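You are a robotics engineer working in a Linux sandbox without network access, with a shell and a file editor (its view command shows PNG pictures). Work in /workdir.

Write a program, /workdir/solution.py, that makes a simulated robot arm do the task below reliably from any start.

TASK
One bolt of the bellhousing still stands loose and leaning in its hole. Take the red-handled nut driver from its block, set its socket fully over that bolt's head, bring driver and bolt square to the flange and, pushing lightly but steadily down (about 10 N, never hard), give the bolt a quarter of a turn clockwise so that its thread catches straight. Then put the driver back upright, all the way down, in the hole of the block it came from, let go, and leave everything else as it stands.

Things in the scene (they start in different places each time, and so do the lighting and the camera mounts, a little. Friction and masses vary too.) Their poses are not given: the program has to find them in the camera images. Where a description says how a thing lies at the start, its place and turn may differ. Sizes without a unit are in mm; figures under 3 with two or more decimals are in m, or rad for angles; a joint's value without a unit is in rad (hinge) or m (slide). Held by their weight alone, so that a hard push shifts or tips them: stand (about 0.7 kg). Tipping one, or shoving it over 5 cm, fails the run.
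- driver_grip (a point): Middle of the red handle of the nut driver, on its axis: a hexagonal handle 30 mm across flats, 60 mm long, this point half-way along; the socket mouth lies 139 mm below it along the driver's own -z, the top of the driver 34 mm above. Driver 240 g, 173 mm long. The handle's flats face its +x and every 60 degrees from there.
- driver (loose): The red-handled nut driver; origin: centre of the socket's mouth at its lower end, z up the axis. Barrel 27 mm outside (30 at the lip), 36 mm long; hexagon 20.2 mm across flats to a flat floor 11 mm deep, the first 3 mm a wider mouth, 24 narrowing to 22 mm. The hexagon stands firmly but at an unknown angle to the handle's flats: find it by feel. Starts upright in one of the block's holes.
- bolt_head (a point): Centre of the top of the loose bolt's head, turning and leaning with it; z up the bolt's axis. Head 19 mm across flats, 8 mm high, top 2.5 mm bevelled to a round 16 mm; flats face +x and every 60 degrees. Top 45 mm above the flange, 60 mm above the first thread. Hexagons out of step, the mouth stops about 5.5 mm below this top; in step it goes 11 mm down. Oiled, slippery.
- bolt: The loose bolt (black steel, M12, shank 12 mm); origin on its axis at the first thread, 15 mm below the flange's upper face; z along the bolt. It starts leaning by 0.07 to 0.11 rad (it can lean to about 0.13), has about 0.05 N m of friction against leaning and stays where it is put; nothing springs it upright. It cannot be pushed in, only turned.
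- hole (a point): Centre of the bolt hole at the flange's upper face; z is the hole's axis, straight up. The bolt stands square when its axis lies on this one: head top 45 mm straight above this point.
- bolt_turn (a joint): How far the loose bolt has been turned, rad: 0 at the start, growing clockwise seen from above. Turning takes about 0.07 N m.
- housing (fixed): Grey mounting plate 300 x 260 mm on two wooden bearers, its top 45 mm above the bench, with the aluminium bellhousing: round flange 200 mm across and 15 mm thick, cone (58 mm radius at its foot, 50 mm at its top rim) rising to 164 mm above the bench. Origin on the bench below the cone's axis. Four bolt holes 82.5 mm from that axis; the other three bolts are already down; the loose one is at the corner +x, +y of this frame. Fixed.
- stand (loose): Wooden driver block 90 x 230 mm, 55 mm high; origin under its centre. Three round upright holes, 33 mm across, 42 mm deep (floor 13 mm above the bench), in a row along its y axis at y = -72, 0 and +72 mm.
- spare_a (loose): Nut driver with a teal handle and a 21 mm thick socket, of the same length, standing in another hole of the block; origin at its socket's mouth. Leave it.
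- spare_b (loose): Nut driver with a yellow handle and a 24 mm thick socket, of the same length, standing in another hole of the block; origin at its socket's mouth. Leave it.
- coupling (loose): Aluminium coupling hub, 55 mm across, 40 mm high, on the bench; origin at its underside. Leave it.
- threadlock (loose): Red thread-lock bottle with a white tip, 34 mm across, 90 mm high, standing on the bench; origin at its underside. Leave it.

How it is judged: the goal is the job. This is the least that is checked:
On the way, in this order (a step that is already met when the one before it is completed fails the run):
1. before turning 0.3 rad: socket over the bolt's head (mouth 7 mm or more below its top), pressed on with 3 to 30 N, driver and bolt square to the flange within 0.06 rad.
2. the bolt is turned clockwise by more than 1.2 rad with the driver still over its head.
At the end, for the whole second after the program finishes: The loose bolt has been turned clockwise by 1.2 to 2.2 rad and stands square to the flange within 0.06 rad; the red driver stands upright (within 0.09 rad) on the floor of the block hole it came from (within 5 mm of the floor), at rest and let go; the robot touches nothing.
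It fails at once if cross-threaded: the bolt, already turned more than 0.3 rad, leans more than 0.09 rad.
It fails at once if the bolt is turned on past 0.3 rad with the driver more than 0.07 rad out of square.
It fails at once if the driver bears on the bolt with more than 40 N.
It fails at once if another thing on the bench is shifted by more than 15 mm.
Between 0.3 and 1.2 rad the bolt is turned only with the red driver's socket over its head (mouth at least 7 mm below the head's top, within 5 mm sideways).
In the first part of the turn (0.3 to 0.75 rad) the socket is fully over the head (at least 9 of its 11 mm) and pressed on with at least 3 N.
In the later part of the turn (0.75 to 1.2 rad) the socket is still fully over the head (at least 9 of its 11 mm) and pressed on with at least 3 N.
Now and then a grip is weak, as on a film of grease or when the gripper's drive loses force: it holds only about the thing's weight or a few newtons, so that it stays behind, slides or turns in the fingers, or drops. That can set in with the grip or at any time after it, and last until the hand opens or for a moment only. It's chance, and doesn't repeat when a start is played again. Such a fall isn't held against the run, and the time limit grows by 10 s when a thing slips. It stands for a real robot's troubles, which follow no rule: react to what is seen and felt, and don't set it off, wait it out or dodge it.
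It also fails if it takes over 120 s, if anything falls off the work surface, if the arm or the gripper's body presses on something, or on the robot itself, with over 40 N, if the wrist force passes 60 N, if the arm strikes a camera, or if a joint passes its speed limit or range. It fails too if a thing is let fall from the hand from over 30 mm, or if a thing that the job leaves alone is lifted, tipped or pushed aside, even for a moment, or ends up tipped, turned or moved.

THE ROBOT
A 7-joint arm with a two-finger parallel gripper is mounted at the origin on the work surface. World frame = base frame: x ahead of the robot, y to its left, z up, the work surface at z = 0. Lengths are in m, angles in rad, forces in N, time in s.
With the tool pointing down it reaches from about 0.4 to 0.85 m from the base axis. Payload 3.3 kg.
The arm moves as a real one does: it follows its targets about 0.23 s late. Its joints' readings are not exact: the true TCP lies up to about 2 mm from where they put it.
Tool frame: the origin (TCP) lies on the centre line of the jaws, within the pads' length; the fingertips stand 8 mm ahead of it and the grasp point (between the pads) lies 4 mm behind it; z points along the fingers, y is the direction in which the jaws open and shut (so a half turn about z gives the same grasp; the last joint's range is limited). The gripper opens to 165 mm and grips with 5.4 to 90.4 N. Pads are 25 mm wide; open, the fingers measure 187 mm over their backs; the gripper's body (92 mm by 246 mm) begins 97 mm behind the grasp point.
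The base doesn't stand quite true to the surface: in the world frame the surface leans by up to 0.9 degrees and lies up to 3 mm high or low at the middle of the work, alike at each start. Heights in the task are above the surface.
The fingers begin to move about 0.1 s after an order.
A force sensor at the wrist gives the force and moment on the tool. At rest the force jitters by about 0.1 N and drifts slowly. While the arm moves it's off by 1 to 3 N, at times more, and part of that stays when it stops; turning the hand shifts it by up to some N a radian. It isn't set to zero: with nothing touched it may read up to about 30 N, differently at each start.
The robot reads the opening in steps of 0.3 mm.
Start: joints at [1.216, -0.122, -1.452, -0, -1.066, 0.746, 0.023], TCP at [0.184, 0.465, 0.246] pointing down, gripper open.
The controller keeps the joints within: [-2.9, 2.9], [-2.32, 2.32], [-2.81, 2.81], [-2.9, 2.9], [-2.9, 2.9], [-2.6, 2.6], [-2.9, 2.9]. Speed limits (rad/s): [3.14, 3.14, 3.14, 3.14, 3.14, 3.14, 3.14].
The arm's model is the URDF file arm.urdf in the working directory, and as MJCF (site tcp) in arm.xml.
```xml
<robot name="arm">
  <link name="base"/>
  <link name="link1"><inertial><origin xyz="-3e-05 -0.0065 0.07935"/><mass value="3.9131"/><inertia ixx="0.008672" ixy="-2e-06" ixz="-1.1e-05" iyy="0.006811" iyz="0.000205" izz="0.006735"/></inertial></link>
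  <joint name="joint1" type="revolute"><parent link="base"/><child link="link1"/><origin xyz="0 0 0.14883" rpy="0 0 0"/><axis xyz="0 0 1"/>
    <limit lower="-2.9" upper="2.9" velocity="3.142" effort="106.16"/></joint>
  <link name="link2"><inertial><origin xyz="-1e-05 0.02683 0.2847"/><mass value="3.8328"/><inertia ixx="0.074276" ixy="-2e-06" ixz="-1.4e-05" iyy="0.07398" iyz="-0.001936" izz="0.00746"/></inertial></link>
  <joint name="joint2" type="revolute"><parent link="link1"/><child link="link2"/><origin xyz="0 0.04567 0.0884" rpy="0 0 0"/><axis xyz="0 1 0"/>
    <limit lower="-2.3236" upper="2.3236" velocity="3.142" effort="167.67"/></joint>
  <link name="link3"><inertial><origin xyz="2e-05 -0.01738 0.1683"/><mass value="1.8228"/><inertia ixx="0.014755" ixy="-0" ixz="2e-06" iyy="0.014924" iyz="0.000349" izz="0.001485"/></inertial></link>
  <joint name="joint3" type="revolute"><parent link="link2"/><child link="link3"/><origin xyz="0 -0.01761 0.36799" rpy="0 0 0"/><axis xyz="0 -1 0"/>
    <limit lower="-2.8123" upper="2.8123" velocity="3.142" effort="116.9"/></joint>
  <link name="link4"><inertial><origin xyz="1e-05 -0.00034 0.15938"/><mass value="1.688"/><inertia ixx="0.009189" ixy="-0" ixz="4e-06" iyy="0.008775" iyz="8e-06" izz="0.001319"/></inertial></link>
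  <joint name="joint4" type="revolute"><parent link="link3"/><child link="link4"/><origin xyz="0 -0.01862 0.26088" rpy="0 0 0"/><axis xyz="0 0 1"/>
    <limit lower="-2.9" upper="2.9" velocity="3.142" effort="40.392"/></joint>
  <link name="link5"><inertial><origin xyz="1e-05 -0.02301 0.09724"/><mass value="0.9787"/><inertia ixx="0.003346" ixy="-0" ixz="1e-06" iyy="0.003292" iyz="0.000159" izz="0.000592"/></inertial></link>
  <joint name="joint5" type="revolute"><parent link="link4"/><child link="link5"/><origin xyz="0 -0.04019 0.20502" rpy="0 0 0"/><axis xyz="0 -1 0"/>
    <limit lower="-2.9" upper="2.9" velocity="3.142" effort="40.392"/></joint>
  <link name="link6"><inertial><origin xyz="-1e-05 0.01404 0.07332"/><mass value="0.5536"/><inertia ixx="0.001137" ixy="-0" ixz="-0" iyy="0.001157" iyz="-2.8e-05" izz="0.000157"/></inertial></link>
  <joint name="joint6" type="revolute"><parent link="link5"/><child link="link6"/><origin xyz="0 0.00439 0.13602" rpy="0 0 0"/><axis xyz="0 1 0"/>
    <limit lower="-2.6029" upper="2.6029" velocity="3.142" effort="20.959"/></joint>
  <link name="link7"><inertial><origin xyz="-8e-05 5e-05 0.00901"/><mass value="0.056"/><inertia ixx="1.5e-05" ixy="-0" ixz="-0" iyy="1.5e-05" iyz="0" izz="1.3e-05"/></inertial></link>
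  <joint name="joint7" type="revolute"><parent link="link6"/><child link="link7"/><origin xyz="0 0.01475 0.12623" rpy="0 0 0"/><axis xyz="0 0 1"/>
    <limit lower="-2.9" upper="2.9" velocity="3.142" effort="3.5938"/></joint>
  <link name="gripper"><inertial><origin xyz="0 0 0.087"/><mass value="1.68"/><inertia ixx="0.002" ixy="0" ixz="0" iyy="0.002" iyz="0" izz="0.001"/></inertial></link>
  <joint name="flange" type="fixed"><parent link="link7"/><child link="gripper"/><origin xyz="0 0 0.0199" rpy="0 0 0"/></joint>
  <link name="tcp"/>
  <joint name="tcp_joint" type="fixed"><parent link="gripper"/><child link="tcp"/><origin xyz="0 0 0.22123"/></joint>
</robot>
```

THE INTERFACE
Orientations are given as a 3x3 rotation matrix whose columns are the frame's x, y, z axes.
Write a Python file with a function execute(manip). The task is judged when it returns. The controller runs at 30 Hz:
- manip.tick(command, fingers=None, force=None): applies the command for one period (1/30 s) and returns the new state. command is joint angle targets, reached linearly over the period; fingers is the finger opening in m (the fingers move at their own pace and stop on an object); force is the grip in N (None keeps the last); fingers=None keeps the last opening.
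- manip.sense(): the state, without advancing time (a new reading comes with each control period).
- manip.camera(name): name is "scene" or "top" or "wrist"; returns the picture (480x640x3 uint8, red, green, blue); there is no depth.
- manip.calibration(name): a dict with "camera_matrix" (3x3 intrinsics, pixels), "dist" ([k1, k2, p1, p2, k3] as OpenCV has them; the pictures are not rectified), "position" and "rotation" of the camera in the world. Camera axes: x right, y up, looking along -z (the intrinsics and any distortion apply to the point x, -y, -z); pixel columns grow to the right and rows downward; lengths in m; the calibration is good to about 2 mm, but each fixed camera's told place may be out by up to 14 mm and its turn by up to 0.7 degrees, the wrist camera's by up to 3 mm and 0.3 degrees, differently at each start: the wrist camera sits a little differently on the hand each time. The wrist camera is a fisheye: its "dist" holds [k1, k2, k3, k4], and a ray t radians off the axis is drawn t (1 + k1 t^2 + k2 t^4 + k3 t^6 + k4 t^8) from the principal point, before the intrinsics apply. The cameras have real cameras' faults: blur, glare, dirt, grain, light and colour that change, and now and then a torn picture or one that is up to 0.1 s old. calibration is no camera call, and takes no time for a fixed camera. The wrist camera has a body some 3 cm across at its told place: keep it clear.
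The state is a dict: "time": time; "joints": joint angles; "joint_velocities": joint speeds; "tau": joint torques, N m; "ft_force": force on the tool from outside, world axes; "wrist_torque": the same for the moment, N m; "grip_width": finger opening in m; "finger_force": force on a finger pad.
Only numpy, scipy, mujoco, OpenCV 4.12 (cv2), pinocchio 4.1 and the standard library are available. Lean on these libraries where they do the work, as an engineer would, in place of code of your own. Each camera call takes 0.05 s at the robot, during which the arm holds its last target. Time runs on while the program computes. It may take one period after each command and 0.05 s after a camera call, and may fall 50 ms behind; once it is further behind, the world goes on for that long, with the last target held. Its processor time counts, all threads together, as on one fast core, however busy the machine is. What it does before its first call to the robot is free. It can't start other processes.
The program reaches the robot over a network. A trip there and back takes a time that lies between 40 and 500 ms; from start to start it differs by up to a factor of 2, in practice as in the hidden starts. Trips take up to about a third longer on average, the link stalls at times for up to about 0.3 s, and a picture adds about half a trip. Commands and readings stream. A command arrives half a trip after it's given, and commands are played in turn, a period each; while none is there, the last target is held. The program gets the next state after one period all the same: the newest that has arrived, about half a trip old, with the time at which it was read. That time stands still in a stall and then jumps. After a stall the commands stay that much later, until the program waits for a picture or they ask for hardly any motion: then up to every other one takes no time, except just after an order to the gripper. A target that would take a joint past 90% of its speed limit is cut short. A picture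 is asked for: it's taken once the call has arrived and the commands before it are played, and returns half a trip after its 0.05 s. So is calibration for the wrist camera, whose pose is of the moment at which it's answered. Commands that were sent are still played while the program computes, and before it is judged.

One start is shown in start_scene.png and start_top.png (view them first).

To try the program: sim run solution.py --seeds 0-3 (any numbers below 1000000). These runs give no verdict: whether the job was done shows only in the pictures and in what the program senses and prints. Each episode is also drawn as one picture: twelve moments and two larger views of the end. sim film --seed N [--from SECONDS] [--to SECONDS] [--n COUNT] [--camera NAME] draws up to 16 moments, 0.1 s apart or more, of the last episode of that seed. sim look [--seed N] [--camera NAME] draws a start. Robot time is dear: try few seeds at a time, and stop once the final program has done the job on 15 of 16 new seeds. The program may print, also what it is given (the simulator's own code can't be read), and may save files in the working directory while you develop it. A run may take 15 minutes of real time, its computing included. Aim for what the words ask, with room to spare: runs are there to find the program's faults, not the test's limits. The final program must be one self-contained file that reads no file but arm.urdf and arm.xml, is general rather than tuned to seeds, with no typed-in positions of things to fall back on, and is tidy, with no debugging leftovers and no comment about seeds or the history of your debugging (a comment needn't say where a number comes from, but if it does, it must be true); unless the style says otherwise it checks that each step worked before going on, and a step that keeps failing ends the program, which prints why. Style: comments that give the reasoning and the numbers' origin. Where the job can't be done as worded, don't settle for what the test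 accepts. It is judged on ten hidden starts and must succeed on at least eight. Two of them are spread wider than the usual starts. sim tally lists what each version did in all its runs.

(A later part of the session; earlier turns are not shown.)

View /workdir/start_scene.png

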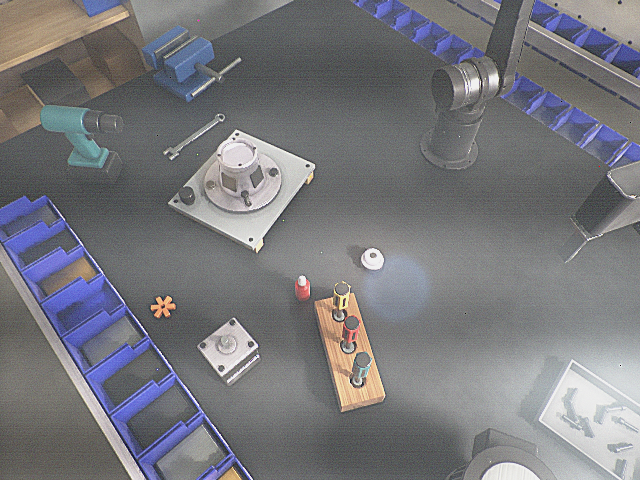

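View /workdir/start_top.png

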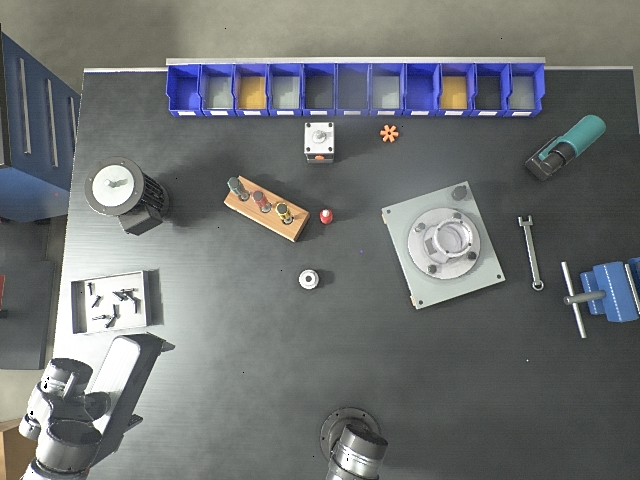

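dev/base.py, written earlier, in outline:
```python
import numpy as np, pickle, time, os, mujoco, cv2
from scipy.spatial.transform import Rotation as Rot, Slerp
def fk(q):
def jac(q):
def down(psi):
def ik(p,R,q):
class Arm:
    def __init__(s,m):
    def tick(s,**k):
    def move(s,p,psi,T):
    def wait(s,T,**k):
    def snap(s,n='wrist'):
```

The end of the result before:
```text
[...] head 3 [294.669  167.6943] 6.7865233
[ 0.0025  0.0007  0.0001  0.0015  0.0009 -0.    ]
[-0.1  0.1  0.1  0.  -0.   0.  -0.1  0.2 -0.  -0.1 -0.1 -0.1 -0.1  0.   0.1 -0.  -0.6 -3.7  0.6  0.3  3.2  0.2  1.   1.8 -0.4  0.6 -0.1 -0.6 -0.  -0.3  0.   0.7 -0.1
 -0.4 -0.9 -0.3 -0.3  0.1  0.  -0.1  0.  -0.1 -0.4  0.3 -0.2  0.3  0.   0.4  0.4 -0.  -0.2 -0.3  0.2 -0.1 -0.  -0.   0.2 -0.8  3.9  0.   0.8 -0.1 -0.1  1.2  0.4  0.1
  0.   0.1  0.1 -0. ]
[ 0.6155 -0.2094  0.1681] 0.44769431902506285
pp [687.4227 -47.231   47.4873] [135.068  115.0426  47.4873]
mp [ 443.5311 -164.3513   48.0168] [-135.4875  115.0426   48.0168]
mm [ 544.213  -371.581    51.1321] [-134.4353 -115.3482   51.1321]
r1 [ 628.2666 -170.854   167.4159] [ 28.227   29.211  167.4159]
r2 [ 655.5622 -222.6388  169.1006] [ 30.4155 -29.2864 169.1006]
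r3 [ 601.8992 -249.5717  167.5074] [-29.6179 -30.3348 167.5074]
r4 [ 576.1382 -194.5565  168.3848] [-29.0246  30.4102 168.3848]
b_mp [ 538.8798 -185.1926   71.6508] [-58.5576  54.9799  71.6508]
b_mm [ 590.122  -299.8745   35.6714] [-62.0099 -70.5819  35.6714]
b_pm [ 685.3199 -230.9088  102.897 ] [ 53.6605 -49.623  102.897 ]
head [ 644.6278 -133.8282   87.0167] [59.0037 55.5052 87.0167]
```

```bash
cd /workdir; cat > dev/vis.py <<'E'
import cv2, numpy as np
from scipy.optimize import least_squares
from scipy.spatial.transform import Rotation
cv2.setNumThreads(1)
FLIP = np.diag([1.0, -1.0, -1.0])
GREY = (0.33, 0.34, 0.33); WARM = (1.0, 0.0, -1.0); RED = (1.0, -2.0, 1.0)
def rot_z(a): return Rotation.from_euler('z', a).as_matrix()
def rotvec(v): return Rotation.from_rotvec(v).as_matrix()
class View:
    def __init__(self, image, calib, fisheye, position, rotation):
        self.image = image.astype(np.float32); self.K = np.asarray(calib['camera_matrix'], float); self.dist = np.asarray(calib['dist'], float)
        self.lens = cv2.fisheye if fisheye else cv2
        self.p, self.R = position, rotation
    def plan(self, centre, n, res, axes=np.eye(3)):
        H = FLIP @ self.R.T @ np.column_stack([axes[:,0]*res, axes[:,1]*res, centre - n*res*(axes[:,0]+axes[:,1]) - self.p])
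        u, v = self.lens.initUndistortRectifyMap(self.K, self.dist, np.eye(3), np.linalg.inv(H), (2*n+1, 2*n+1), cv2.CV_32FC1)
        return cv2.remap(self.image, u, v, cv2.INTER_CUBIC, borderMode=cv2.BORDER_REPLICATE)
E
cat > /tmp/t.py <<'E'
import sys; sys.path.insert(0,'dev')
from vis import *; import pickle,time
p,l=pickle.load(open('data/p1.pkl','rb'))
V=[View(im,c,n=='wrist',c['position'],c['rotation']) for n,im,c,st,q in p]
t=time.time()
a=[V[i].plan(np.array([.615,-.209,.047]),240,.001) for i in (0,1,6,9)]
b=[V[i].plan(np.array([.555,.405,.186]),240,.0001) for i in (2,3,4,5)]
print(time.time()-t)
cv2.imwrite('/tmp/m.png',np.vstack([np.hstack(a),np.hstack(b)])[...,::-1])
E
python3 /tmp/t.py
```

View /tmp/m.png

```text
0.08027434349060059
[ WARN:0@0.451] global loadsave.cpp:1063 imwrite_ Unsupported depth image for selected encoder is fallbacked to CV_8U.
```

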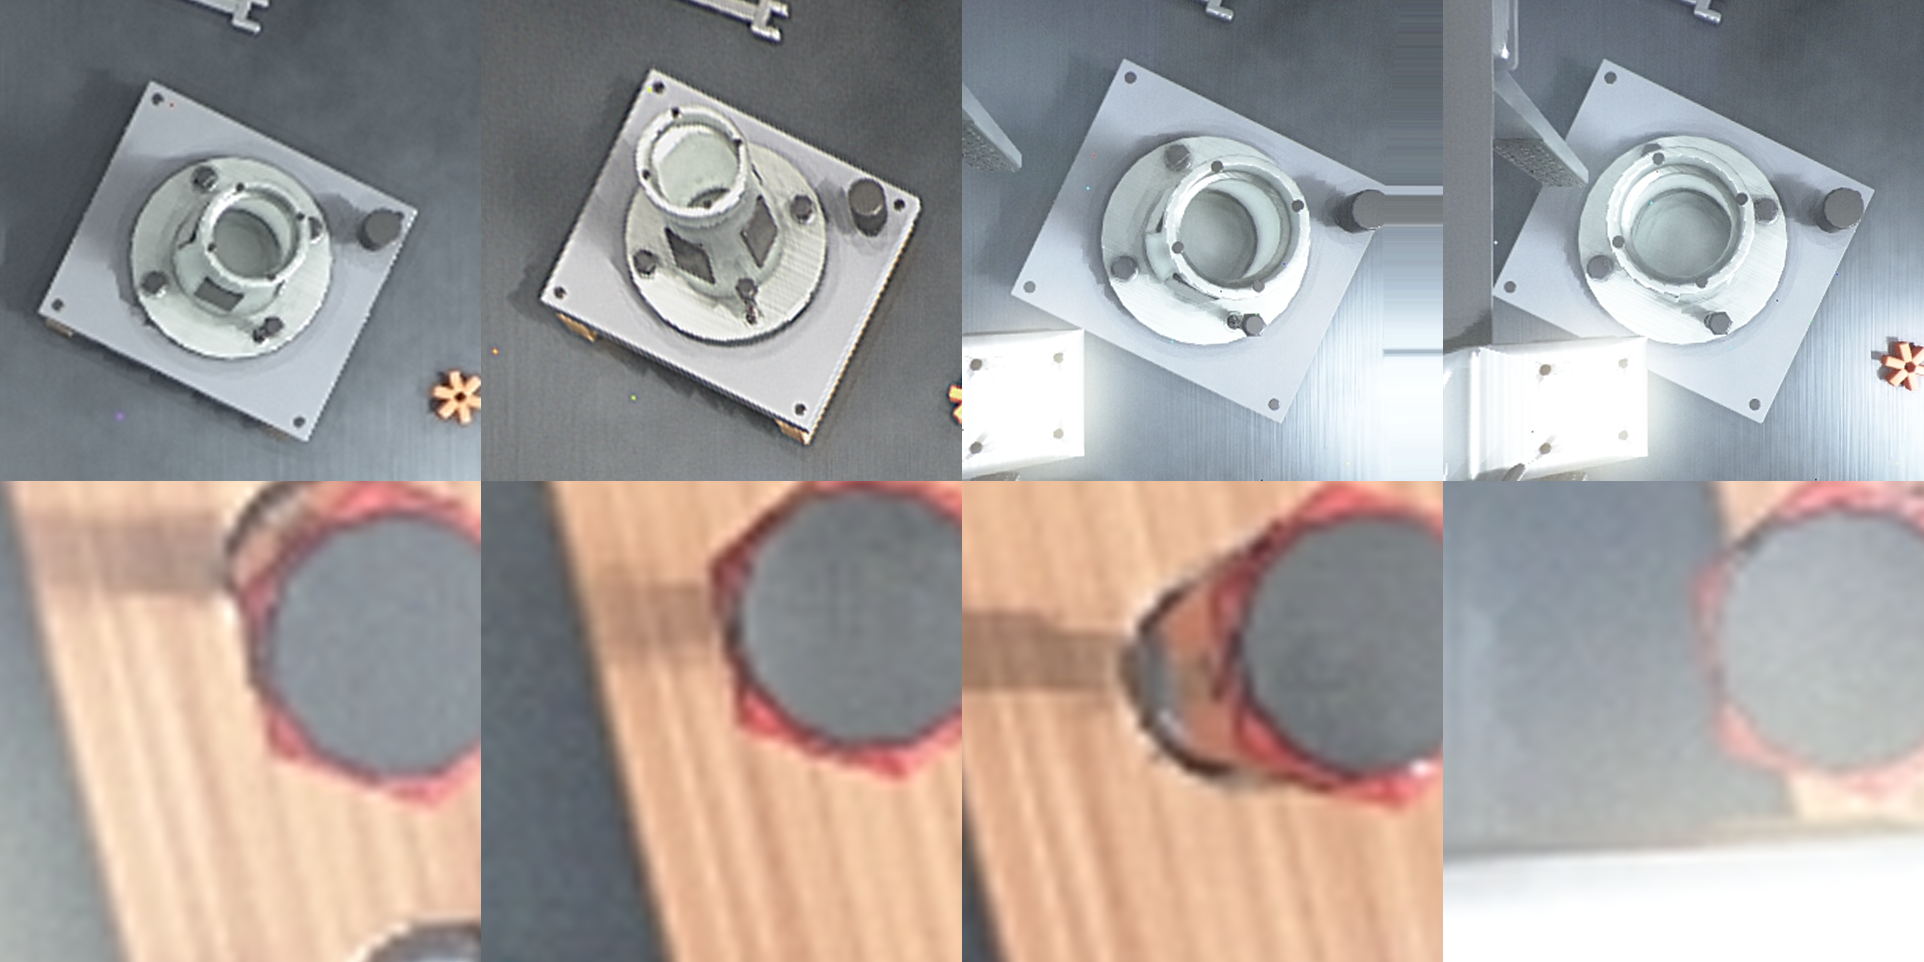

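```bash
cd /workdir; cat > dev/vis.py <<'E'
import cv2
import mujoco
import numpy as np
from scipy.optimize import least_squares
from scipy.spatial.transform import Rotation

MM = 1e-3
UP = np.array([0.0, 0.0, 1.0])

# Sizes from the task's description.
PLATE_Z, FLANGE_Z, RIM_Z, HEAD_Z = 45 * MM, 60 * MM, 164 * MM, 105 * MM
HOLE_XY = 82.5 * MM / np.sqrt(2)
BLOCK_Z, FLOOR_Z, HOLE_PITCH = 55 * MM, 13 * MM, 72 * MM
DRIVER_LENGTH, GRIP_HEIGHT, HANDLE_FLATS = 173 * MM, 139 * MM, 30 * MM

CORNERS = [(1, 1), (-1, 1), (-1, -1), (1, -1)]
# Dark round marks on the housing as (centre, radius), measured in wrist pictures
MARKS = ([(np.array([135 * MM * x, 115 * MM * y, PLATE_Z]), 5.5 * MM) for x, y in CORNERS]
         + [(np.array([29.7 * MM * x, 29.7 * MM * y, RIM_Z]), 4.2 * MM) for x, y in CORNERS]
         + [(np.array([HOLE_XY * x, HOLE_XY * y, FLANGE_Z + 6 * MM]), 11 * MM) for x, y in CORNERS[1:]])
KNOB, KNOB_RADIUS = np.array([112, -92, 80]) * MM, 19 * MM
CAP_RADIUS = 13 * MM

GREY, WARMTH, REDNESS = (0.3, 0.4, 0.3), (1.0, 0.0, -1.0), (1.0, -2.0, 1.0)


def rot_z(angle):
    return Rotation.from_euler("z", angle).as_matrix()


def rot_vec(vector):
    return Rotation.from_rotvec(vector).as_matrix()


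class View:
    FLIP = np.diag([1.0, -1.0, -1.0])

    def __init__(self, image, calibration, position, rotation, fisheye):
        self.image = image.astype(np.float32)
        self.K = np.asarray(calibration["camera_matrix"], float)
        self.dist = np.asarray(calibration["dist"], float)
        self.position, self.rotation = np.asarray(position), np.asarray(rotation)
        self.lens = cv2.fisheye if fisheye else cv2

    def plan(self, centre, n, step, axes):
        corner = centre - n * step * (axes[:, 0] + axes[:, 1]) - self.position
        to_ray = self.FLIP @ self.rotation.T @ np.column_stack([step * axes[:, :2], corner])
        u, v = self.lens.initUndistortRectifyMap(self.K, self.dist, np.eye(3), np.linalg.inv(to_ray),
                                                 (2 * n + 1, 2 * n + 1), cv2.CV_32FC1)
        return cv2.remap(self.image, u, v, cv2.INTER_LINEAR, borderMode=cv2.BORDER_REPLICATE)

    def ray(self, point):
        local = self.FLIP @ self.rotation.T @ (point - self.position)
        return local[:2] / local[2]

    def pixel(self, point):
        return cv2.fisheye.distortPoints(self.ray(point)[None, None], self.K, self.dist)[0, 0]


def disc(radius, centre=(0, 0), count=48):
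    angles = np.arange(count) * 2 * np.pi / count
    normals = np.column_stack([np.cos(angles), np.sin(angles)])
    return np.asarray(centre)[:2] + radius * normals, normals


def polygon(corners, per_side):
    corners = np.asarray(corners, float)
    sides = np.roll(corners, -1, 0) - corners
    along = (np.arange(per_side) + 0.5) / per_side
    points = corners[:, None] + along[:, None] * sides[:, None]
    normals = sides[:, ::-1] * [1, -1] / np.linalg.norm(sides, axis=1, keepdims=True)
    return points.reshape(-1, 2), np.repeat(normals, per_side, 0)


def rectangle(x, y):
    return polygon(np.array(CORNERS) * [x / 2, y / 2], 50)


def hexagon(flats):
    return polygon(disc(flats / np.sqrt(3), count=6)[0] @ rot_z(np.pi / 6)[:2, :2].T, 12)


def match(view, outlines, origin, axes, turns, reach, step, blur):
    """outlines: (height, channel, weight, (points, normals))"""
    r = int(round(reach / step))
    scores = np.zeros((len(turns), 2 * r + 1, 2 * r + 1), np.float32)
    for height, channel, weight, (points, normals) in outlines:
        k = int(np.linalg.norm(points, axis=1).max() / step) + 2
        plan = view.plan(origin + height * axes[:, 2], r + k, step, axes) @ np.float32(channel)
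        plan = cv2.GaussianBlur(plan, (0, 0), blur / step)
        slope = np.dstack([cv2.Scharr(plan, -1, 1, 0), cv2.Scharr(plan, -1, 0, 1)])
        size = np.linalg.norm(slope, axis=2, keepdims=True)
        slope /= size + np.percentile(size[::2, ::2], 80) + 1e-3
        for score, turn in zip(scores, turns):
            spin = rot_z(turn)[:2, :2].T
            kernel = np.zeros((2 * k + 1, 2 * k + 1, 2), np.float32)
            cols, rows = np.rint(points @ spin / step).astype(int).T + k
            np.add.at(kernel, (rows, cols), normals @ spin * weight / len(points))
            score += cv2.matchTemplate(slope, kernel, cv2.TM_CCORR)
    scores /= sum(abs(outline[2]) for outline in outlines)
    best = np.array(np.unravel_index(scores.argmax(), scores.shape))
    peak = best.astype(float)
    for axis, unit in enumerate(np.eye(3, dtype=int)):
        if 0 < best[axis] < scores.shape[axis] - 1:
            a, b, c = (scores[tuple(best + i * unit)] for i in (-1, 0, 1))
            peak[axis] += 0.5 * (a - c) / (a - 2 * b + c - 1e-9)
    turn = np.interp(peak[0], np.arange(len(turns)), turns)
    return origin + axes[:, :2] @ (peak[:0:-1] - r) * step, turn, float(scores.max())

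HOUSING = [(PLATE_Z, GREY, -1.0, rectangle(0.300, 0.260)),
           (FLANGE_Z, GREY, -0.3, disc(0.100)),
           (KNOB[2], GREY, 0.3, disc(KNOB_RADIUS, KNOB)),]
BLOCK = [(BLOCK_Z, WARMTH, -1.0, rectangle(0.090, 0.230))]
E
cat > /tmp/t.py <<'E'
import sys; sys.path.insert(0,'dev')
from vis import *; import pickle,time
np.set_printoptions(precision=4,suppress=True,linewidth=170)
cv2.setNumThreads(1)
p,l=pickle.load(open('data/p1.pkl','rb'))
V=[View(im,c,c['position'],c['rotation'],n=='wrist') for n,im,c,st,q in p]
I=np.eye(3)
for v in V[:2]:
    t=time.time()
    print(match(v,HOUSING,np.array([.55,0,0]),I,np.radians(np.arange(-180,180,5)),.55,.006,.005),time.time()-t)
    t=time.time()
    print(match(v,BLOCK,np.array([.55,0,0]),I,np.radians(np.arange(-90,90,5)),.55,.006,.005),time.time()-t)
for v in V[6:]:
    t=time.time()
    o,a,s=match(v,HOUSING,np.array([.61,-.2,0]),I,.45+np.radians(np.arange(-6,7,1.5)),.035,.002,.002); print(o,a,s,time.time()-t)
    A=rot_z(a)
    for m,r in MARKS:
        P=o+A@m
        x,_,s=match(v,[(0,GREY,1,disc(r))],P,A,[0],.007,.0003,.0008)
        print('   ',m*1000,A.T@(x-P)*1000,round(s,2),v.pixel(P).round())
    P=o+A@[HOLE_XY,HOLE_XY,HEAD_Z-.004]
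    x,b,s=match(v,[(0,GREY,1,hexagon(.019))],P,A,np.radians(np.arange(-5,66,5)),.012,.0003,.0007); print(' head',A.T@(x-P)*1000,np.degrees(a+b),s,time.time()-t)
    P=o+A@KNOB
    x,b,s=match(v,[(0,GREY,1,disc(KNOB_RADIUS))],P,A,[0],.012,.0005,.0007); print(' knob',A.T@(x-P)*1000,s)
for v in V[2:6]:
    o,a,s=match(v,BLOCK,np.array([.56,.4,0]),I,np.radians(np.arange(-20,0,2)),.035,.002,.002); print(o,a,s)
    x,b,s=match(v,[(0,WARMTH,1,disc(CAP_RADIUS))],o+[0,0,.186],I,[0],.008,.0003,.0007); print(' cap',x,s)
    for ch,w in ((REDNESS,-1),((0,1,0),1)):
        y,b,s=match(v,[(-.005,ch,w,hexagon(.030))],x,I,np.radians(np.arange(-4,66,4)),.002,.0003,.0007); print(' hex',y,np.degrees(b),s)
E
python3 /tmp/t.py; python3 - <<'E'
import sys; sys.path.insert(0,'/workdir/dev')
import os; os.chdir('/workdir')
from base import *
p,l=pickle.load(open('data/p1.pkl','rb'))
i0=30+60+18+45
for i in range(i0,i0+36): q,s=l[i]; print(i,s['time'],(fk(s['joints'])[0]-fk(q)[0])*1000,(s['joints'][6]-q[6]).round(4),s['ft_force'],s['wrist_torque'])
E
```

```text
(array([ 0.603 , -0.1864,  0.    ]), np.float64(0.45730206162706905), 0.6423248052597046) 0.6959021091461182
(array([0.5576, 0.4046, 0.    ]), np.float64(-0.25671060547919383), 0.8383358120918274) 0.11552095413208008
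(array([ 0.6237, -0.2004,  0.    ]), np.float64(0.4709912375809565), 0.578994870185852) 0.6722478866577148
(array([0.5827, 0.3945, 0.    ]), np.float64(-0.19383980020446334), 0.8245550394058228) 0.11302423477172852
[ 0.6153 -0.2075  0.    ] 0.4547774468901249 0.5363401174545288 0.07279658317565918
    [135. 115.  45.] [1.2188 0.0797 0.    ] 0.83 [231.  85.]
    [-135.  115.   45.] [-1.2159  1.7955  0.    ] 0.8 [313. 248.]
    [-135. -115.   45.] [-2.616  -1.7644  0.    ] 0.79 [446. 185.]
    [ 135. -115.   45.] [ 3.0489 -5.2297  0.    ] 0.38 [375.   9.]
    [ 29.7  29.7 164. ] [2.1144 0.06   0.    ] 0.31 [314.  96.]
    [-29.7  29.7 164. ] [-0.1813  0.8348  0.    ] 0.64 [339. 153.]
    [-29.7 -29.7 164. ] [-0.2903 -1.489   0.    ] 0.62 [392. 126.]
    [ 29.7 -29.7 164. ] [ 2.1007 -1.8039  0.    ] 0.63 [368.  68.]
    [-58.3363  58.3363  66.    ] [-1.7635 -0.2726  0.    ] 0.4 [324. 189.]
    [-58.3363 -58.3363  66.    ] [-1.3547 -2.3235  0.    ] 0.46 [398. 153.]
    [ 58.3363 -58.3363  66.    ] [-1.3142 -0.8294  0.    ] 0.24 [365.  72.]
 head [ 3.7356 -4.2166  0.    ] 26.96209711287681 0.6661208271980286 0.12078094482421875
 knob [5.5276 5.0685 0.    ] 0.36191317439079285
[ 0.6189 -0.2088  0.    ] 0.44636554738988904 0.39726725220680237 0.07127785682678223
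    [135. 115.  45.] [0.429  1.6012 0.    ] 0.5 [203. 235.]
    [-135.  115.   45.] [-1.9639  1.0397  0.    ] 0.84 [360. 157.]
    [-135. -115.   45.] [-1.5019 -2.2781  0.    ] 0.53 [290.   0.]
    [ 135. -115.   45.] [-4.9253 -6.1068  0.    ] 0.35 [126.  97.]
    [ 29.7  29.7 164. ] [1.9257 0.8072 0.    ] 0.35 [192. 138.]
    [-29.7  29.7 164. ] [-0.5652  0.889   0.    ] 0.59 [244. 109.]
    [-29.7 -29.7 164. ] [-0.4033 -1.9202  0.    ] 0.6 [215.  50.]
    [ 29.7 -29.7 164. ] [ 2.1928 -1.2713  0.    ] 0.71 [163.  82.]
    [-58.3363  58.3363  66.    ] [-2.8533  0.381   0.    ] 0.46 [294. 142.]
    [-58.3363 -58.3363  66.    ] [-0.6898 -1.6963  0.    ] 0.43 [255.  58.]
    [ 58.3363 -58.3363  66.    ] [ 5.5397 -6.9     0.    ] 0.22 [179. 101.]
 head [ 3.2743 -3.0581  0.    ] 26.129443828803936 0.6629948019981384 0.11927151679992676
 knob [8.0912 5.5984 0.    ] 0.45220810174942017
[ 0.6139 -0.2099  0.    ] 0.45548180371436625 0.43383198976516724 0.07176995277404785
    [135. 115.  45.] [ 0.8885 -0.1907  0.    ] 0.86 [372.  85.]
    [-135.  115.   45.] [-1.4808  2.3291  0.    ] 0.46 [240. 217.]
    [-135. -115.   45.] [ 5.9356 -0.7639  0.    ] 0.35 [340. 315.]
    [ 135. -115.   45.] [ 0.2962 -6.414   0.    ] 0.38 [468. 206.]
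    [ 29.7  29.7 164. ] [1.4641 0.4336 0.    ] 0.45 [374. 182.]
    [-29.7  29.7 164. ] [-0.7262  1.081   0.    ] 0.6 [331. 221.]
    [-29.7 -29.7 164. ] [-0.9037 -1.6473  0.    ] 0.63 [368. 261.]
    [ 29.7 -29.7 164. ] [ 1.7524 -1.8635  0.    ] 0.61 [410. 224.]
    [-58.3363  58.3363  66.    ] [-0.9539 -1.1892  0.    ] 0.45 [300. 211.]
    [-58.3363 -58.3363  66.    ] [-1.4664 -2.4837  0.    ] 0.34 [353. 266.]
    [ 58.3363 -58.3363  66.    ] [-5.7008  6.9     0.    ] 0.17 [413. 214.]
 head [ 3.197  -4.6083  0.    ] 29.110428375048077 0.6654891967773438 0.11914706230163574
 knob [6.4282 4.3915 0.    ] 0.4645807445049286
[ 0.6147 -0.2073  0.    ] 0.4558741680960129 0.5396177768707275 0.07190680503845215
    [135. 115.  45.] [ 1.2874 -0.2921  0.    ] 0.86 [236. 141.]
    [-135.  115.   45.] [-1.7585  1.9793  0.    ] 0.77 [320. 299.]
    [-135. -115.   45.] [-3.6967 -1.4097  0.    ] 0.77 [453. 238.]
    [ 135. -115.   45.] [ 1.1178 -3.5831  0.    ] 0.43 [384.  62.]
    [ 29.7  29.7 164. ] [1.4995 0.4747 0.    ] 0.54 [324. 179.]
    [-29.7  29.7 164. ] [-0.9879  1.0902  0.    ] 0.64 [349. 233.]
    [-29.7 -29.7 164. ] [-1.5835 -1.3415  0.    ] 0.57 [403. 207.]
    [ 29.7 -29.7 164. ] [ 1.2418 -1.7629  0.    ] 0.54 [380. 151.]
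    [-58.3363  58.3363  66.    ] [-2.4848  0.577   0.    ] 0.48 [331. 246.]
    [-58.3363 -58.3363  66.    ] [-2.4026 -1.8342  0.    ] 0.33 [406. 211.]
    [ 58.3363 -58.3363  66.    ] [-0.8846 -1.8804  0.    ] 0.53 [373. 131.]
 head [ 3.9388 -4.5656  0.    ] 23.75796469007198 0.7146084308624268 0.12059688568115234
 knob [6.3643 4.3631 0.    ] 0.5408123135566711
[0.5698 0.3953 0.    ] -0.24363897432001796 0.7772432565689087
 cap [0.5708 0.3973 0.186 ] 0.7053855657577515
 hex [0.5713 0.3975 0.186 ] 51.08024293184281 0.43686601519584656
 hex [0.5699 0.3975 0.186 ] 49.34902226924896 0.4963495135307312
[0.5705 0.3937 0.    ] -0.22623776812053614 0.6660649180412292
 cap [0.5697 0.3945 0.186 ] 0.7684754133224487
 hex [0.5697 0.3944 0.186 ] 49.71662127971649 0.46519607305526733
 hex [0.569  0.3946 0.186 ] 48.0953737422824 0.5911609530448914
[0.5723 0.3963 0.    ] -0.23407530660731451 0.649246871471405
 cap [0.5718 0.3974 0.186 ] 0.6247513294219971
 hex [0.5724 0.3971 0.186 ] 50.17589950561524 0.44132286310195923
 hex [0.5719 0.3973 0.186 ] 46.84068536758423 0.49574145674705505
[0.5718 0.3967 0.    ] -0.2504535616182336 0.5334243178367615
 cap [0.5716 0.3965 0.186 ] 0.5915654897689819
 hex [0.5702 0.3968 0.186 ] 48.27260088920593 0.333260178565979
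 hex [0.5695 0.397  0.186 ] 48.25277072191239 0.4060654044151306
153 6.6083 [-29.311   29.1222   0.0107] 0.6618 [-1.3933 -4.882  -2.896 ] [-0.0044 -0.0055  0.061 ]
154 6.6333 [-28.7276  28.5656   0.0131] 0.6489 [-0.4919 -5.4158 -1.7283] [-0.0041 -0.0138  0.0621]
155 6.6667 [-27.4225  27.3376   0.0096] 0.6201 [-1.1297 -5.624  -1.3605] [-0.0098 -0.0105  0.0626]
156 6.7 [-25.9902  25.9611   0.0089] 0.5886 [-1.8717 -6.8788 -1.2596] [-0.0105 -0.0175  0.0687]
157 6.7333 [-24.4481  24.4731   0.0013] 0.5548 [-0.4801 -6.2745 -0.9683] [-0.0153 -0.0239  0.1062]
158 6.775 [-22.1973  22.2431   0.001 ] 0.5092 [-0.6602 -4.1334 -2.5884] [-0.0025 -0.0182  0.0597]
159 6.8083 [-20.4377  20.4522   0.0042] 0.4744 [-0.0197 -3.9259 -3.4072] [ 0.0047 -0.0142  0.0587]
160 6.8417 [-18.5673  18.5185  -0.0032] 0.4388 [ 0.3622 -3.4916 -3.581 ] [ 0.0027 -0.0208  0.0478]
161 6.875 [-16.7327  16.6322  -0.0087] 0.4027 [ 2.3174 -5.6665 -1.8304] [-0.1219 -0.0995  0.0607]
162 6.9 [-15.6485  15.6334  -0.0174] 0.3766 [ 0.8279 -4.3591 -2.5231] [-0.0038 -0.0346  0.0547]
163 6.925 [-14.5186  14.5854  -0.0257] 0.3499 [-0.3847 -3.4909 -2.1023] [-0.002  -0.0197  0.0691]
164 6.9583 [-12.9079  13.076   -0.0257] 0.3132 [-0.2184 -3.4182 -1.6872] [-0.0251 -0.0312  0.0659]
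165 6.9917 [-11.3616  11.6186  -0.0331] 0.2775 [ 1.2479 -4.153  -2.1425] [-0.0278 -0.033   0.0552]
166 7.025 [-9.8744 10.2278 -0.0255] 0.2433 [ 1.1362 -4.0563 -1.7904] [-0.0038 -0.0466  0.0619]
167 7.075 [-7.8094  8.2829 -0.0406] 0.1959 [ 1.5025 -3.5781 -1.0264] [-0.021  -0.0441  0.0612]
168 7.1083 [-6.5686  7.1152 -0.0338] 0.1673 [ 1.1782 -2.5535 -1.5359] [-0.0044 -0.0404  0.06  ]
169 7.1417 [-5.4311  6.0466 -0.0338] 0.1414 [ 1.5312 -2.8258 -1.7408] [-0.0095 -0.0277  0.0503]
170 7.175 [-4.4224  5.0911 -0.0415] 0.118 [ 1.113  -3.0485 -2.3039] [-0.0168 -0.0342  0.0482]
171 7.2083 [-3.525   4.2328 -0.0447] 0.0971 [ 1.377  -3.5393 -2.4855] [-0.0094 -0.0366  0.0503]
172 7.2417 [-2.7344  3.4902 -0.0409] 0.0788 [ 1.6965 -3.8177 -2.5186] [-0.0138 -0.0387  0.0604]
173 7.275 [-2.0529  2.8366 -0.0514] 0.063 [ 2.0077 -4.0282 -2.3157] [-0.0033 -0.0276  0.0581]
174 7.3083 [-1.459   2.2935 -0.045 ] 0.0495 [ 1.4906 -3.6485 -1.8075] [-0.0112 -0.0386  0.0526]
175 7.3417 [-0.98    1.8249 -0.0558] 0.0382 [ 1.3852 -3.2988 -1.8488] [-0.0031 -0.0297  0.0522]
176 7.375 [-0.5872  1.4523 -0.0394] 0.029 [ 1.6186 -3.3116 -1.7784] [-0.0027 -0.0364  0.0579]
177 7.4083 [-0.3308  1.1289 -0.0299] 0.022 [ 1.7888 -3.5655 -1.7669] [ 0.005  -0.015   0.0396]
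178 7.425 [-0.2423  0.9819 -0.0236] 0.019 [ 1.7386 -3.2121 -1.9225] [ 0.0027 -0.0351  0.0463]
179 7.4583 [-0.1215  0.7404 -0.0356] 0.0141 [ 1.9343 -3.1752 -1.5651] [ 0.0008 -0.0271  0.0469]
180 7.4917 [-0.046   0.5607 -0.0295] 0.0104 [ 1.7923 -3.13   -1.8095] [ 0.0014 -0.0189  0.0567]
181 7.5333 [ 0.0193  0.4102 -0.0238] 0.007 [ 1.652  -3.0327 -2.1147] [ 0.0031 -0.0256  0.0385]
182 7.575 [ 0.0535  0.3153 -0.0139] 0.0046 [ 1.687  -2.9952 -1.9104] [ 0.0146 -0.0245  0.0461]
183 7.6083 [ 0.0675  0.2379 -0.0038] 0.0032 [ 1.6964 -2.8633 -2.0202] [ 0.0023 -0.0284  0.0363]
184 7.6417 [0.0591 0.2042 0.0015] 0.0022 [ 1.6805 -3.0016 -1.9168] [ 0.0041 -0.022   0.0354]
185 7.675 [0.0645 0.1674 0.0155] 0.0015 [ 1.8676 -3.0572 -1.953 ] [ 0.0282 -0.0234  0.0354]
186 8.3583 [ 0.0183 -0.0199  0.0003] -0.0002 [ 2.0284 -3.0166 -1.8948] [ 0.006  -0.0201  0.0424]
187 8.3667 [ 0.0178 -0.0363 -0.0061] -0.0005 [ 1.8021 -2.9331 -1.7309] [ 0.0042 -0.0268  0.04  ]
188 8.4 [ 0.0171 -0.0839  0.002 ] -0.0013 [ 2.0137 -2.9124 -1.7904] [-0.0068 -0.0285  0.0174]
```

```bash
cd /workdir; sed -i 's/KNOB, KNOB_RADIUS = np.array(\[112, -92, 80\])/KNOB, KNOB_RADIUS = np.array([116, -88, 85])/; s/29.7 \* MM/30.7 * MM/g' dev/vis.py
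cat > dev/rec.py <<'E'

# ---- development recorder
import pickle as _pk, os as _os, hashlib as _h
class _Rec:
    def __init__(s,m): s.m=m; s.log=[]; s.pics=[]; s.cal={}
    def tick(s,q,fingers=None,force=None):
        st=s.m.tick(q,fingers=fingers,force=force); s.log.append((np.array(q),fingers,force,st)); return st
    def sense(s): return s.m.sense()
    def camera(s,n):
        im=s.m.camera(n); s.pics.append((n,im,s.m.sense(),len(s.log))); return im
    def calibration(s,n):
        c=s.m.calibration(n); s.cal[n]=(c,s.m.sense()); return c
_execute=execute
def execute(manip):
    np.set_printoptions(precision=4,suppress=True,linewidth=170)
    r=_Rec(manip)
    try: _execute(r)
    finally:
        k='%.4f'%r.cal['top'][0]['position'][0]; name='data/%s_%s.pkl'%(_TAG,k[2:]+('%.4f'%r.cal['top'][0]['position'][1])[-3:])
        print('saved',name); _pk.dump((r.cal,r.pics,r.log),open(name,'wb'))
E
cat > dev/core.py <<'E'

HOME = np.array([1.216, -0.122, -1.452, 0.0, -1.066, 0.746, 0.023])
RATE = 30
DOWN = np.diag([1.0, -1.0, -1.0])

class Arm:
    def __init__(self, manip):
        self.manip = manip
        self.model = mujoco.MjModel.from_xml_path("arm.xml")
        self.data = mujoco.MjData(self.model)
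        self.state = manip.sense()
        self.q = np.array(self.state["joints"])
        p, R = self.fk(self.q)
        self.pose = np.r_[p, np.arctan2(R[1, 0], R[0, 0]) % (2 * np.pi), tilt_of(-R[:, 2])]
        self.lens = manip.calibration("wrist")
        self.mount = R.T @ (self.lens["position"] - p), R.T @ self.lens["rotation"]

    def fk(self, q):
        self.data.qpos[:] = q
        mujoco.mj_kinematics(self.model, self.data)
        return self.data.site_xpos[0].copy(), self.data.site_xmat[0].reshape(3, 3).copy()

    def ik(self, pose, q):
        q, goal, J = q.copy(), rotation_of(pose), np.zeros((6, 7))
        for _ in range(3):
            p, R = self.fk(q)
            mujoco.mj_comPos(self.model, self.data)
            mujoco.mj_jacSite(self.model, self.data, J[:3], J[3:], 0)
            error = np.r_[pose[:3] - p, Rotation.from_matrix(goal @ R.T).as_rotvec()]
            q += J.T @ np.linalg.solve(J @ J.T + 1e-6 * np.eye(6), error)
        return q

    def step(self, pose=None, **fingers):
        if pose is not None:
            self.pose, self.q = np.array(pose), self.ik(pose, self.q)
        self.state = self.manip.tick(self.q, **fingers)

    def wait(self, seconds):
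        for _ in range(round(seconds * RATE)):
            self.step()

    def move(self, pose, speed=0.3):
        start, change = self.pose, pose - self.pose
        d = np.linalg.norm(change[:3])
        n = int(RATE * max(d / speed + 0.3, 1.8*np.sqrt(d), abs(change[3]) / 1.4 + .2))
        for u in np.arange(1, n + 1) / n:
            self.step(start + (u - np.sin(2 * np.pi * u) / (2 * np.pi)) * change)

    def look(self):
        self.wait(0.55)
        image = self.manip.camera("wrist")
        self.state = self.manip.sense()
        p, R = self.fk(self.state["joints"])
        view = View(image, self.lens, p + R @ self.mount[0], R @ self.mount[1], True)
        view.hand = p, R
        return view

def tilt_of(normal):
    return np.array([-normal[1], normal[0]])

def rotation_of(pose):
    return rot_vec([pose[4], pose[5], 0]) @ rot_z(pose[3]) @ DOWN

def pose_for(point, yaw, normal, offset):
    pose = np.r_[0, 0, 0, yaw, tilt_of(normal)]
    pose[:3] = point - rotation_of(pose) @ offset
    return pose

def hidden(view, point):
    u, v = view.pixel(point)
    return not (12 < u < 628 and 12 < v < 295) or (190 < u < 305 and v > 200)

def fit_housing(views, origin, yaw, mount):
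    seen = []
    for view in views:
        o, a, s = match(view, HOUSING, origin, np.eye(3), yaw + np.radians(np.arange(-6, 7, 1.5)), 0.04, 0.002, 0.002)
        axes = rot_z(a)
        for mark, radius in MARKS[:3] + MARKS[4:]:
            if not hidden(view, o + axes @ mark):
                x, _, s = match(view, [(0, GREY, 1, disc(radius))], o + axes @ mark, axes, [0], 6 * MM, 0.3 * MM, 0.8 * MM)
                if s > 0.4:
                    seen.append((view.hand, mark, view.ray(x), s * s))
    def residuals(x):
        axes = rot_vec([x[3], x[4], 0]) @ rot_z(x[5])
        m = mount[0] + x[6:9], mount[1] @ rot_vec(x[9:])
        out = []
        for (p, R), mark, ray, w in seen:
            local = DOWN @ (R @ m[1]).T @ (x[:3] + axes @ mark - p - R @ m[0])
            out += list((local[:2] / local[2] - ray) * w / 0.0006)
        return np.r_[out, x[2] / 0.004, x[3:5] / 0.012, x[6:9] / 0.002, x[9:] / 0.003]
    r = least_squares(residuals, np.r_[o, 0, 0, a, np.zeros(6)], loss="soft_l1", x_scale=1e-3)
    x = r.x
    print('fit', x, len(seen), np.median(np.abs(r.fun)))
    return x[:3], rot_vec([x[3], x[4], 0]) @ rot_z(x[5]), (mount[0] + x[6:9], mount[1] @ rot_vec(x[9:]))
E
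cat > dev/e1.py <<'E'
def execute(manip):
    I=np.eye(3); a=Arm(manip); P=np.pi
    c=manip.calibration('top'); top=View(manip.camera('top'),c,c['position'],c['rotation'],False)
    ho,hy,s=match(top,HOUSING,np.array([.55,0,0]),I,np.radians(np.arange(-180,180,5)),.55,.006,.005)
    bo,by,s2=match(top,BLOCK,np.array([.55,0,0]),I,np.radians(np.arange(-90,90,5)),.55,.006,.005); print(ho,hy,s,bo,by,s2)
    a.step(fingers=.05)
    a.move(a.pose+[.05,-.03,.06,0,0,0])
    b=ho+rot_z(hy)@[HOLE_XY,HOLE_XY,0]; V=[]
    for y,z in ((.5*P,.47),(P,.41),(1.5*P-.3,.41)):
        a.move(pose_for(b+[0,0,z],y,UP,a.mount[0])); V.append(a.look())
    o,A,a.mount=fit_housing(V,ho,hy,a.mount); n=A[:,2]; H=[]
    for v in V:
        p,R=v.hand; v.position,v.rotation=p+R@a.mount[0],R@a.mount[1]
        Pp=o+A@[HOLE_XY,HOLE_XY,HEAD_Z-.004]
        x,t,s=match(v,[(0,GREY,1,hexagon(.019))],Pp,A,np.radians(np.arange(-5,66,5)),.012,.0003,.0007); print(' head',A.T@(x-Pp)*1000,np.degrees(t),s); H.append(x+.004*n)
    head=np.median(H,0); axis=o+A@[HOLE_XY,HOLE_XY,HEAD_Z]
    B=rot_vec([*tilt_of(n),0])
    bo[2]=o[2]-(n[:2]@(bo-o)[:2])
    a.move(a.pose+[0,0,.03,0,0,0])
    a.move(pose_for(bo+[0,0,.44],1.5*P,n,a.mount[0])); v=a.look()
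    bo,by,s=match(v,BLOCK,bo,B,by+np.radians(np.arange(-6,7,2)),.04,.002,.002); print('block',bo,by,s)
    x,_,s=match(v,[(0,WARMTH,1,disc(CAP_RADIUS))],bo+.186*n,B,[0],.008,.0003,.0007); print(' cap',x,s)
    y,t,s=match(v,[(-.005,REDNESS,-1,hexagon(.030))],x,B,np.radians(np.arange(-4,66,4)),.002,.0003,.0007); print(' hex',y,np.degrees(t),s)
    yaw=t+P/2; yaw+=np.round((1.5*P-yaw)/(P/3))*P/3
    a.move(pose_for(x+.23*n,yaw,n,a.mount[0])); v=a.look()
    x,_,s=match(v,[(0,WARMTH,1,disc(CAP_RADIUS))],x,B,[0],.008,.0003,.0007); print(' cap',x,s)
    y,t,s=match(v,[(-.005,REDNESS,-1,hexagon(.030))],x,B,np.radians(np.arange(-4,66,4)),.002,.0003,.0007); print(' hex',y,np.degrees(t),s)
    tip=np.array([0,0,.135]); floor=x-.173*n
    def go(p,y,**k): a.move(pose_for(p,y,n,tip),**k)
    def rep(t): s=a.state; print(t,len(manip.log),s['time'],s['grip_width'],s['finger_force'],s['ft_force'],s['wrist_torque'])
    go(floor+.06*n,yaw); go(floor,yaw,speed=.1); a.look(); rep('pre')
    a.step(fingers=0,force=15); a.wait(1); rep('g1'); a.step(force=70); a.look(); rep('g2')
    go(floor+.06*n,yaw,speed=.08); a.look(); rep('lift')
    go(floor+.2*n,yaw); a.look()
    y2=P+.9
    go(head+.11*n,y2); go(head+.012*n,y2); a.look(); rep('hover')
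    def tare():
        F=[]
        for i in range(10): a.step(); F.append(a.state['ft_force'])
        return np.mean(F,0)
    go(head+.002*n,y2); a.wait(.6); F0=tare(); p=head+.002*n
    f=lambda:(a.state['ft_force']-F0)@n
    rep('desc')
    for i in range(300):
        p=p-n*.002/30; a.step(pose_for(p,y2,n,tip))
        if f()>2.5: break
    rep('touch'); print((p-head)@n); a.wait(1.5); rep('held'); print(f())
    for i in range(3):
        if f()<8:
            p=p-n*.0002; a.step(pose_for(p,y2,n,tip)); a.wait(1.2); print(f())
    a.look()
    if f()>8: p=p+n*.0003; go(p,y2); a.wait(1); print(f())
    p=p+axis-head+.0003*n; go(p,y2,speed=.005); a.look(); rep('centred'); print(f())
    p=p-.0003*n; go(p,y2); a.wait(1); print(f()); rep('spin')
    f1=f()
    for i in range(170):
        y2-=.2/30; a.step(pose_for(p,y2,n,tip))
        if f()<.3*f1 or f()>25: break
    a.wait(1); rep('spun'); print(i,f())
    go(p+.04*n,y2,speed=.03); a.look()
    a.move(pose_for(axis+[0,0,.40],y2,n,a.mount[0])); a.look()
E
(cat dev/vis.py dev/core.py dev/e1.py; echo "_TAG='e1'"; cat dev/rec.py) > dev/run.py; sim run dev/run.py --seeds 1
```

```text
seed 1: ran (51.96 s, 1.15 s of it while the program computed)
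  peaks (forces smoothed over 0.04 s; joint_speed as a share of its limit): {'wrist_N': 10.91, 'joint_speed': 0.74}
  printed:
    [ 0.6022 -0.1871  0.    ] 0.448249339899793 0.662095308303833 [0.5575 0.4044 0.    ] -0.25847439476777995 0.8367834091186523
    fit [ 0.6153 -0.2097  0.0031 -0.0056  0.0048  0.4494 -0.0009 -0.0016  0.0007  0.0008 -0.0013 -0.0003] 20 0.4128264046052005
     head [ 3.0954 -4.8243 -0.    ] 0.22520327940583232 0.6438694000244141
     head [ 3.0608 -4.7373 -0.    ] 3.7673734873533253 0.6231899261474609
     head [ 3.146  -4.7968 -0.    ] 0.3922317177057266 0.705700159072876
    block [ 0.5717  0.3936 -0.0001] -0.24132734808814166 0.7134426832199097
     cap [0.572  0.395  0.1859] 0.7502049803733826
     hex [0.5724 0.3949 0.1859] 48.219437450170524 0.48086485266685486
     cap [0.5719 0.3952 0.1859] 0.7998248934745789
     hex [0.5718 0.3953 0.1859] 49.151912093162544 0.5058465003967285
    pre 382 16.9667 0.049896 0.0 [ 1.2827 -3.844  -1.7257] [-0.0068 -0.0478  0.0438]
    g1 413 18.0 0.029988 14.997097245213808 [ 1.2626 -3.6127 -1.4514] [ 0.0121 -0.0274  0.042 ]
    g2 430 19.0583 0.029736 69.9974040593952 [ 1.1116 -3.6594 -1.4912] [ 0.0224 -0.0004  0.0479]
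    lift 477 21.05 0.029736 69.9972547357902 [ 1.4175 -4.0305 -4.2394] [ 0.0062 -0.0226  0.0517]
    hover 612 26.3833 0.029736 69.99673111829907 [-0.5384 -5.0911 -4.2691] [-0.0049 -0.0287  0.0717]
    desc 650 27.6333 0.029736 69.99661980662495 [-0.4967 -5.0797 -4.3005] [-0.0056 -0.0514  0.0599]
    touch 757 31.2167 0.029736 69.9984499742277 [-0.3745 -4.7223 -1.2602] [ 0.0269 -0.0226  0.0514]
    -0.005133333333333021
    held 802 32.7167 0.029736 70.00212747137994 [-1.0976 -4.1546  0.4283] [0.2959 0.0894 0.064 ]
    4.760058144502117
    5.715361111513471
    6.784679841231293
    7.978485973071937
    8.223420567922014
    centred 1027 41.05 0.029736 70.01139651518315 [ 2.6857 -5.1889  7.2817] [-0.0855 -1.3706  0.0824]
    11.62555789991413
    12.354495495746285
    spin 1066 42.375 0.029736 70.01031020656228 [ 2.598  -5.2991  8.0117] [-0.0717 -1.3408  0.0704]
    spun 1188 46.45 0.029736 69.99768396606669 [-4.8775 -5.5151 -4.0628] [-0.0695  0.3124  0.0757]
    91 0.24330469894253115
    saved data/e1_3583743.pkl
seed 1 drawn, picture: /workdir/pics/film_4_1.png
1 run
```

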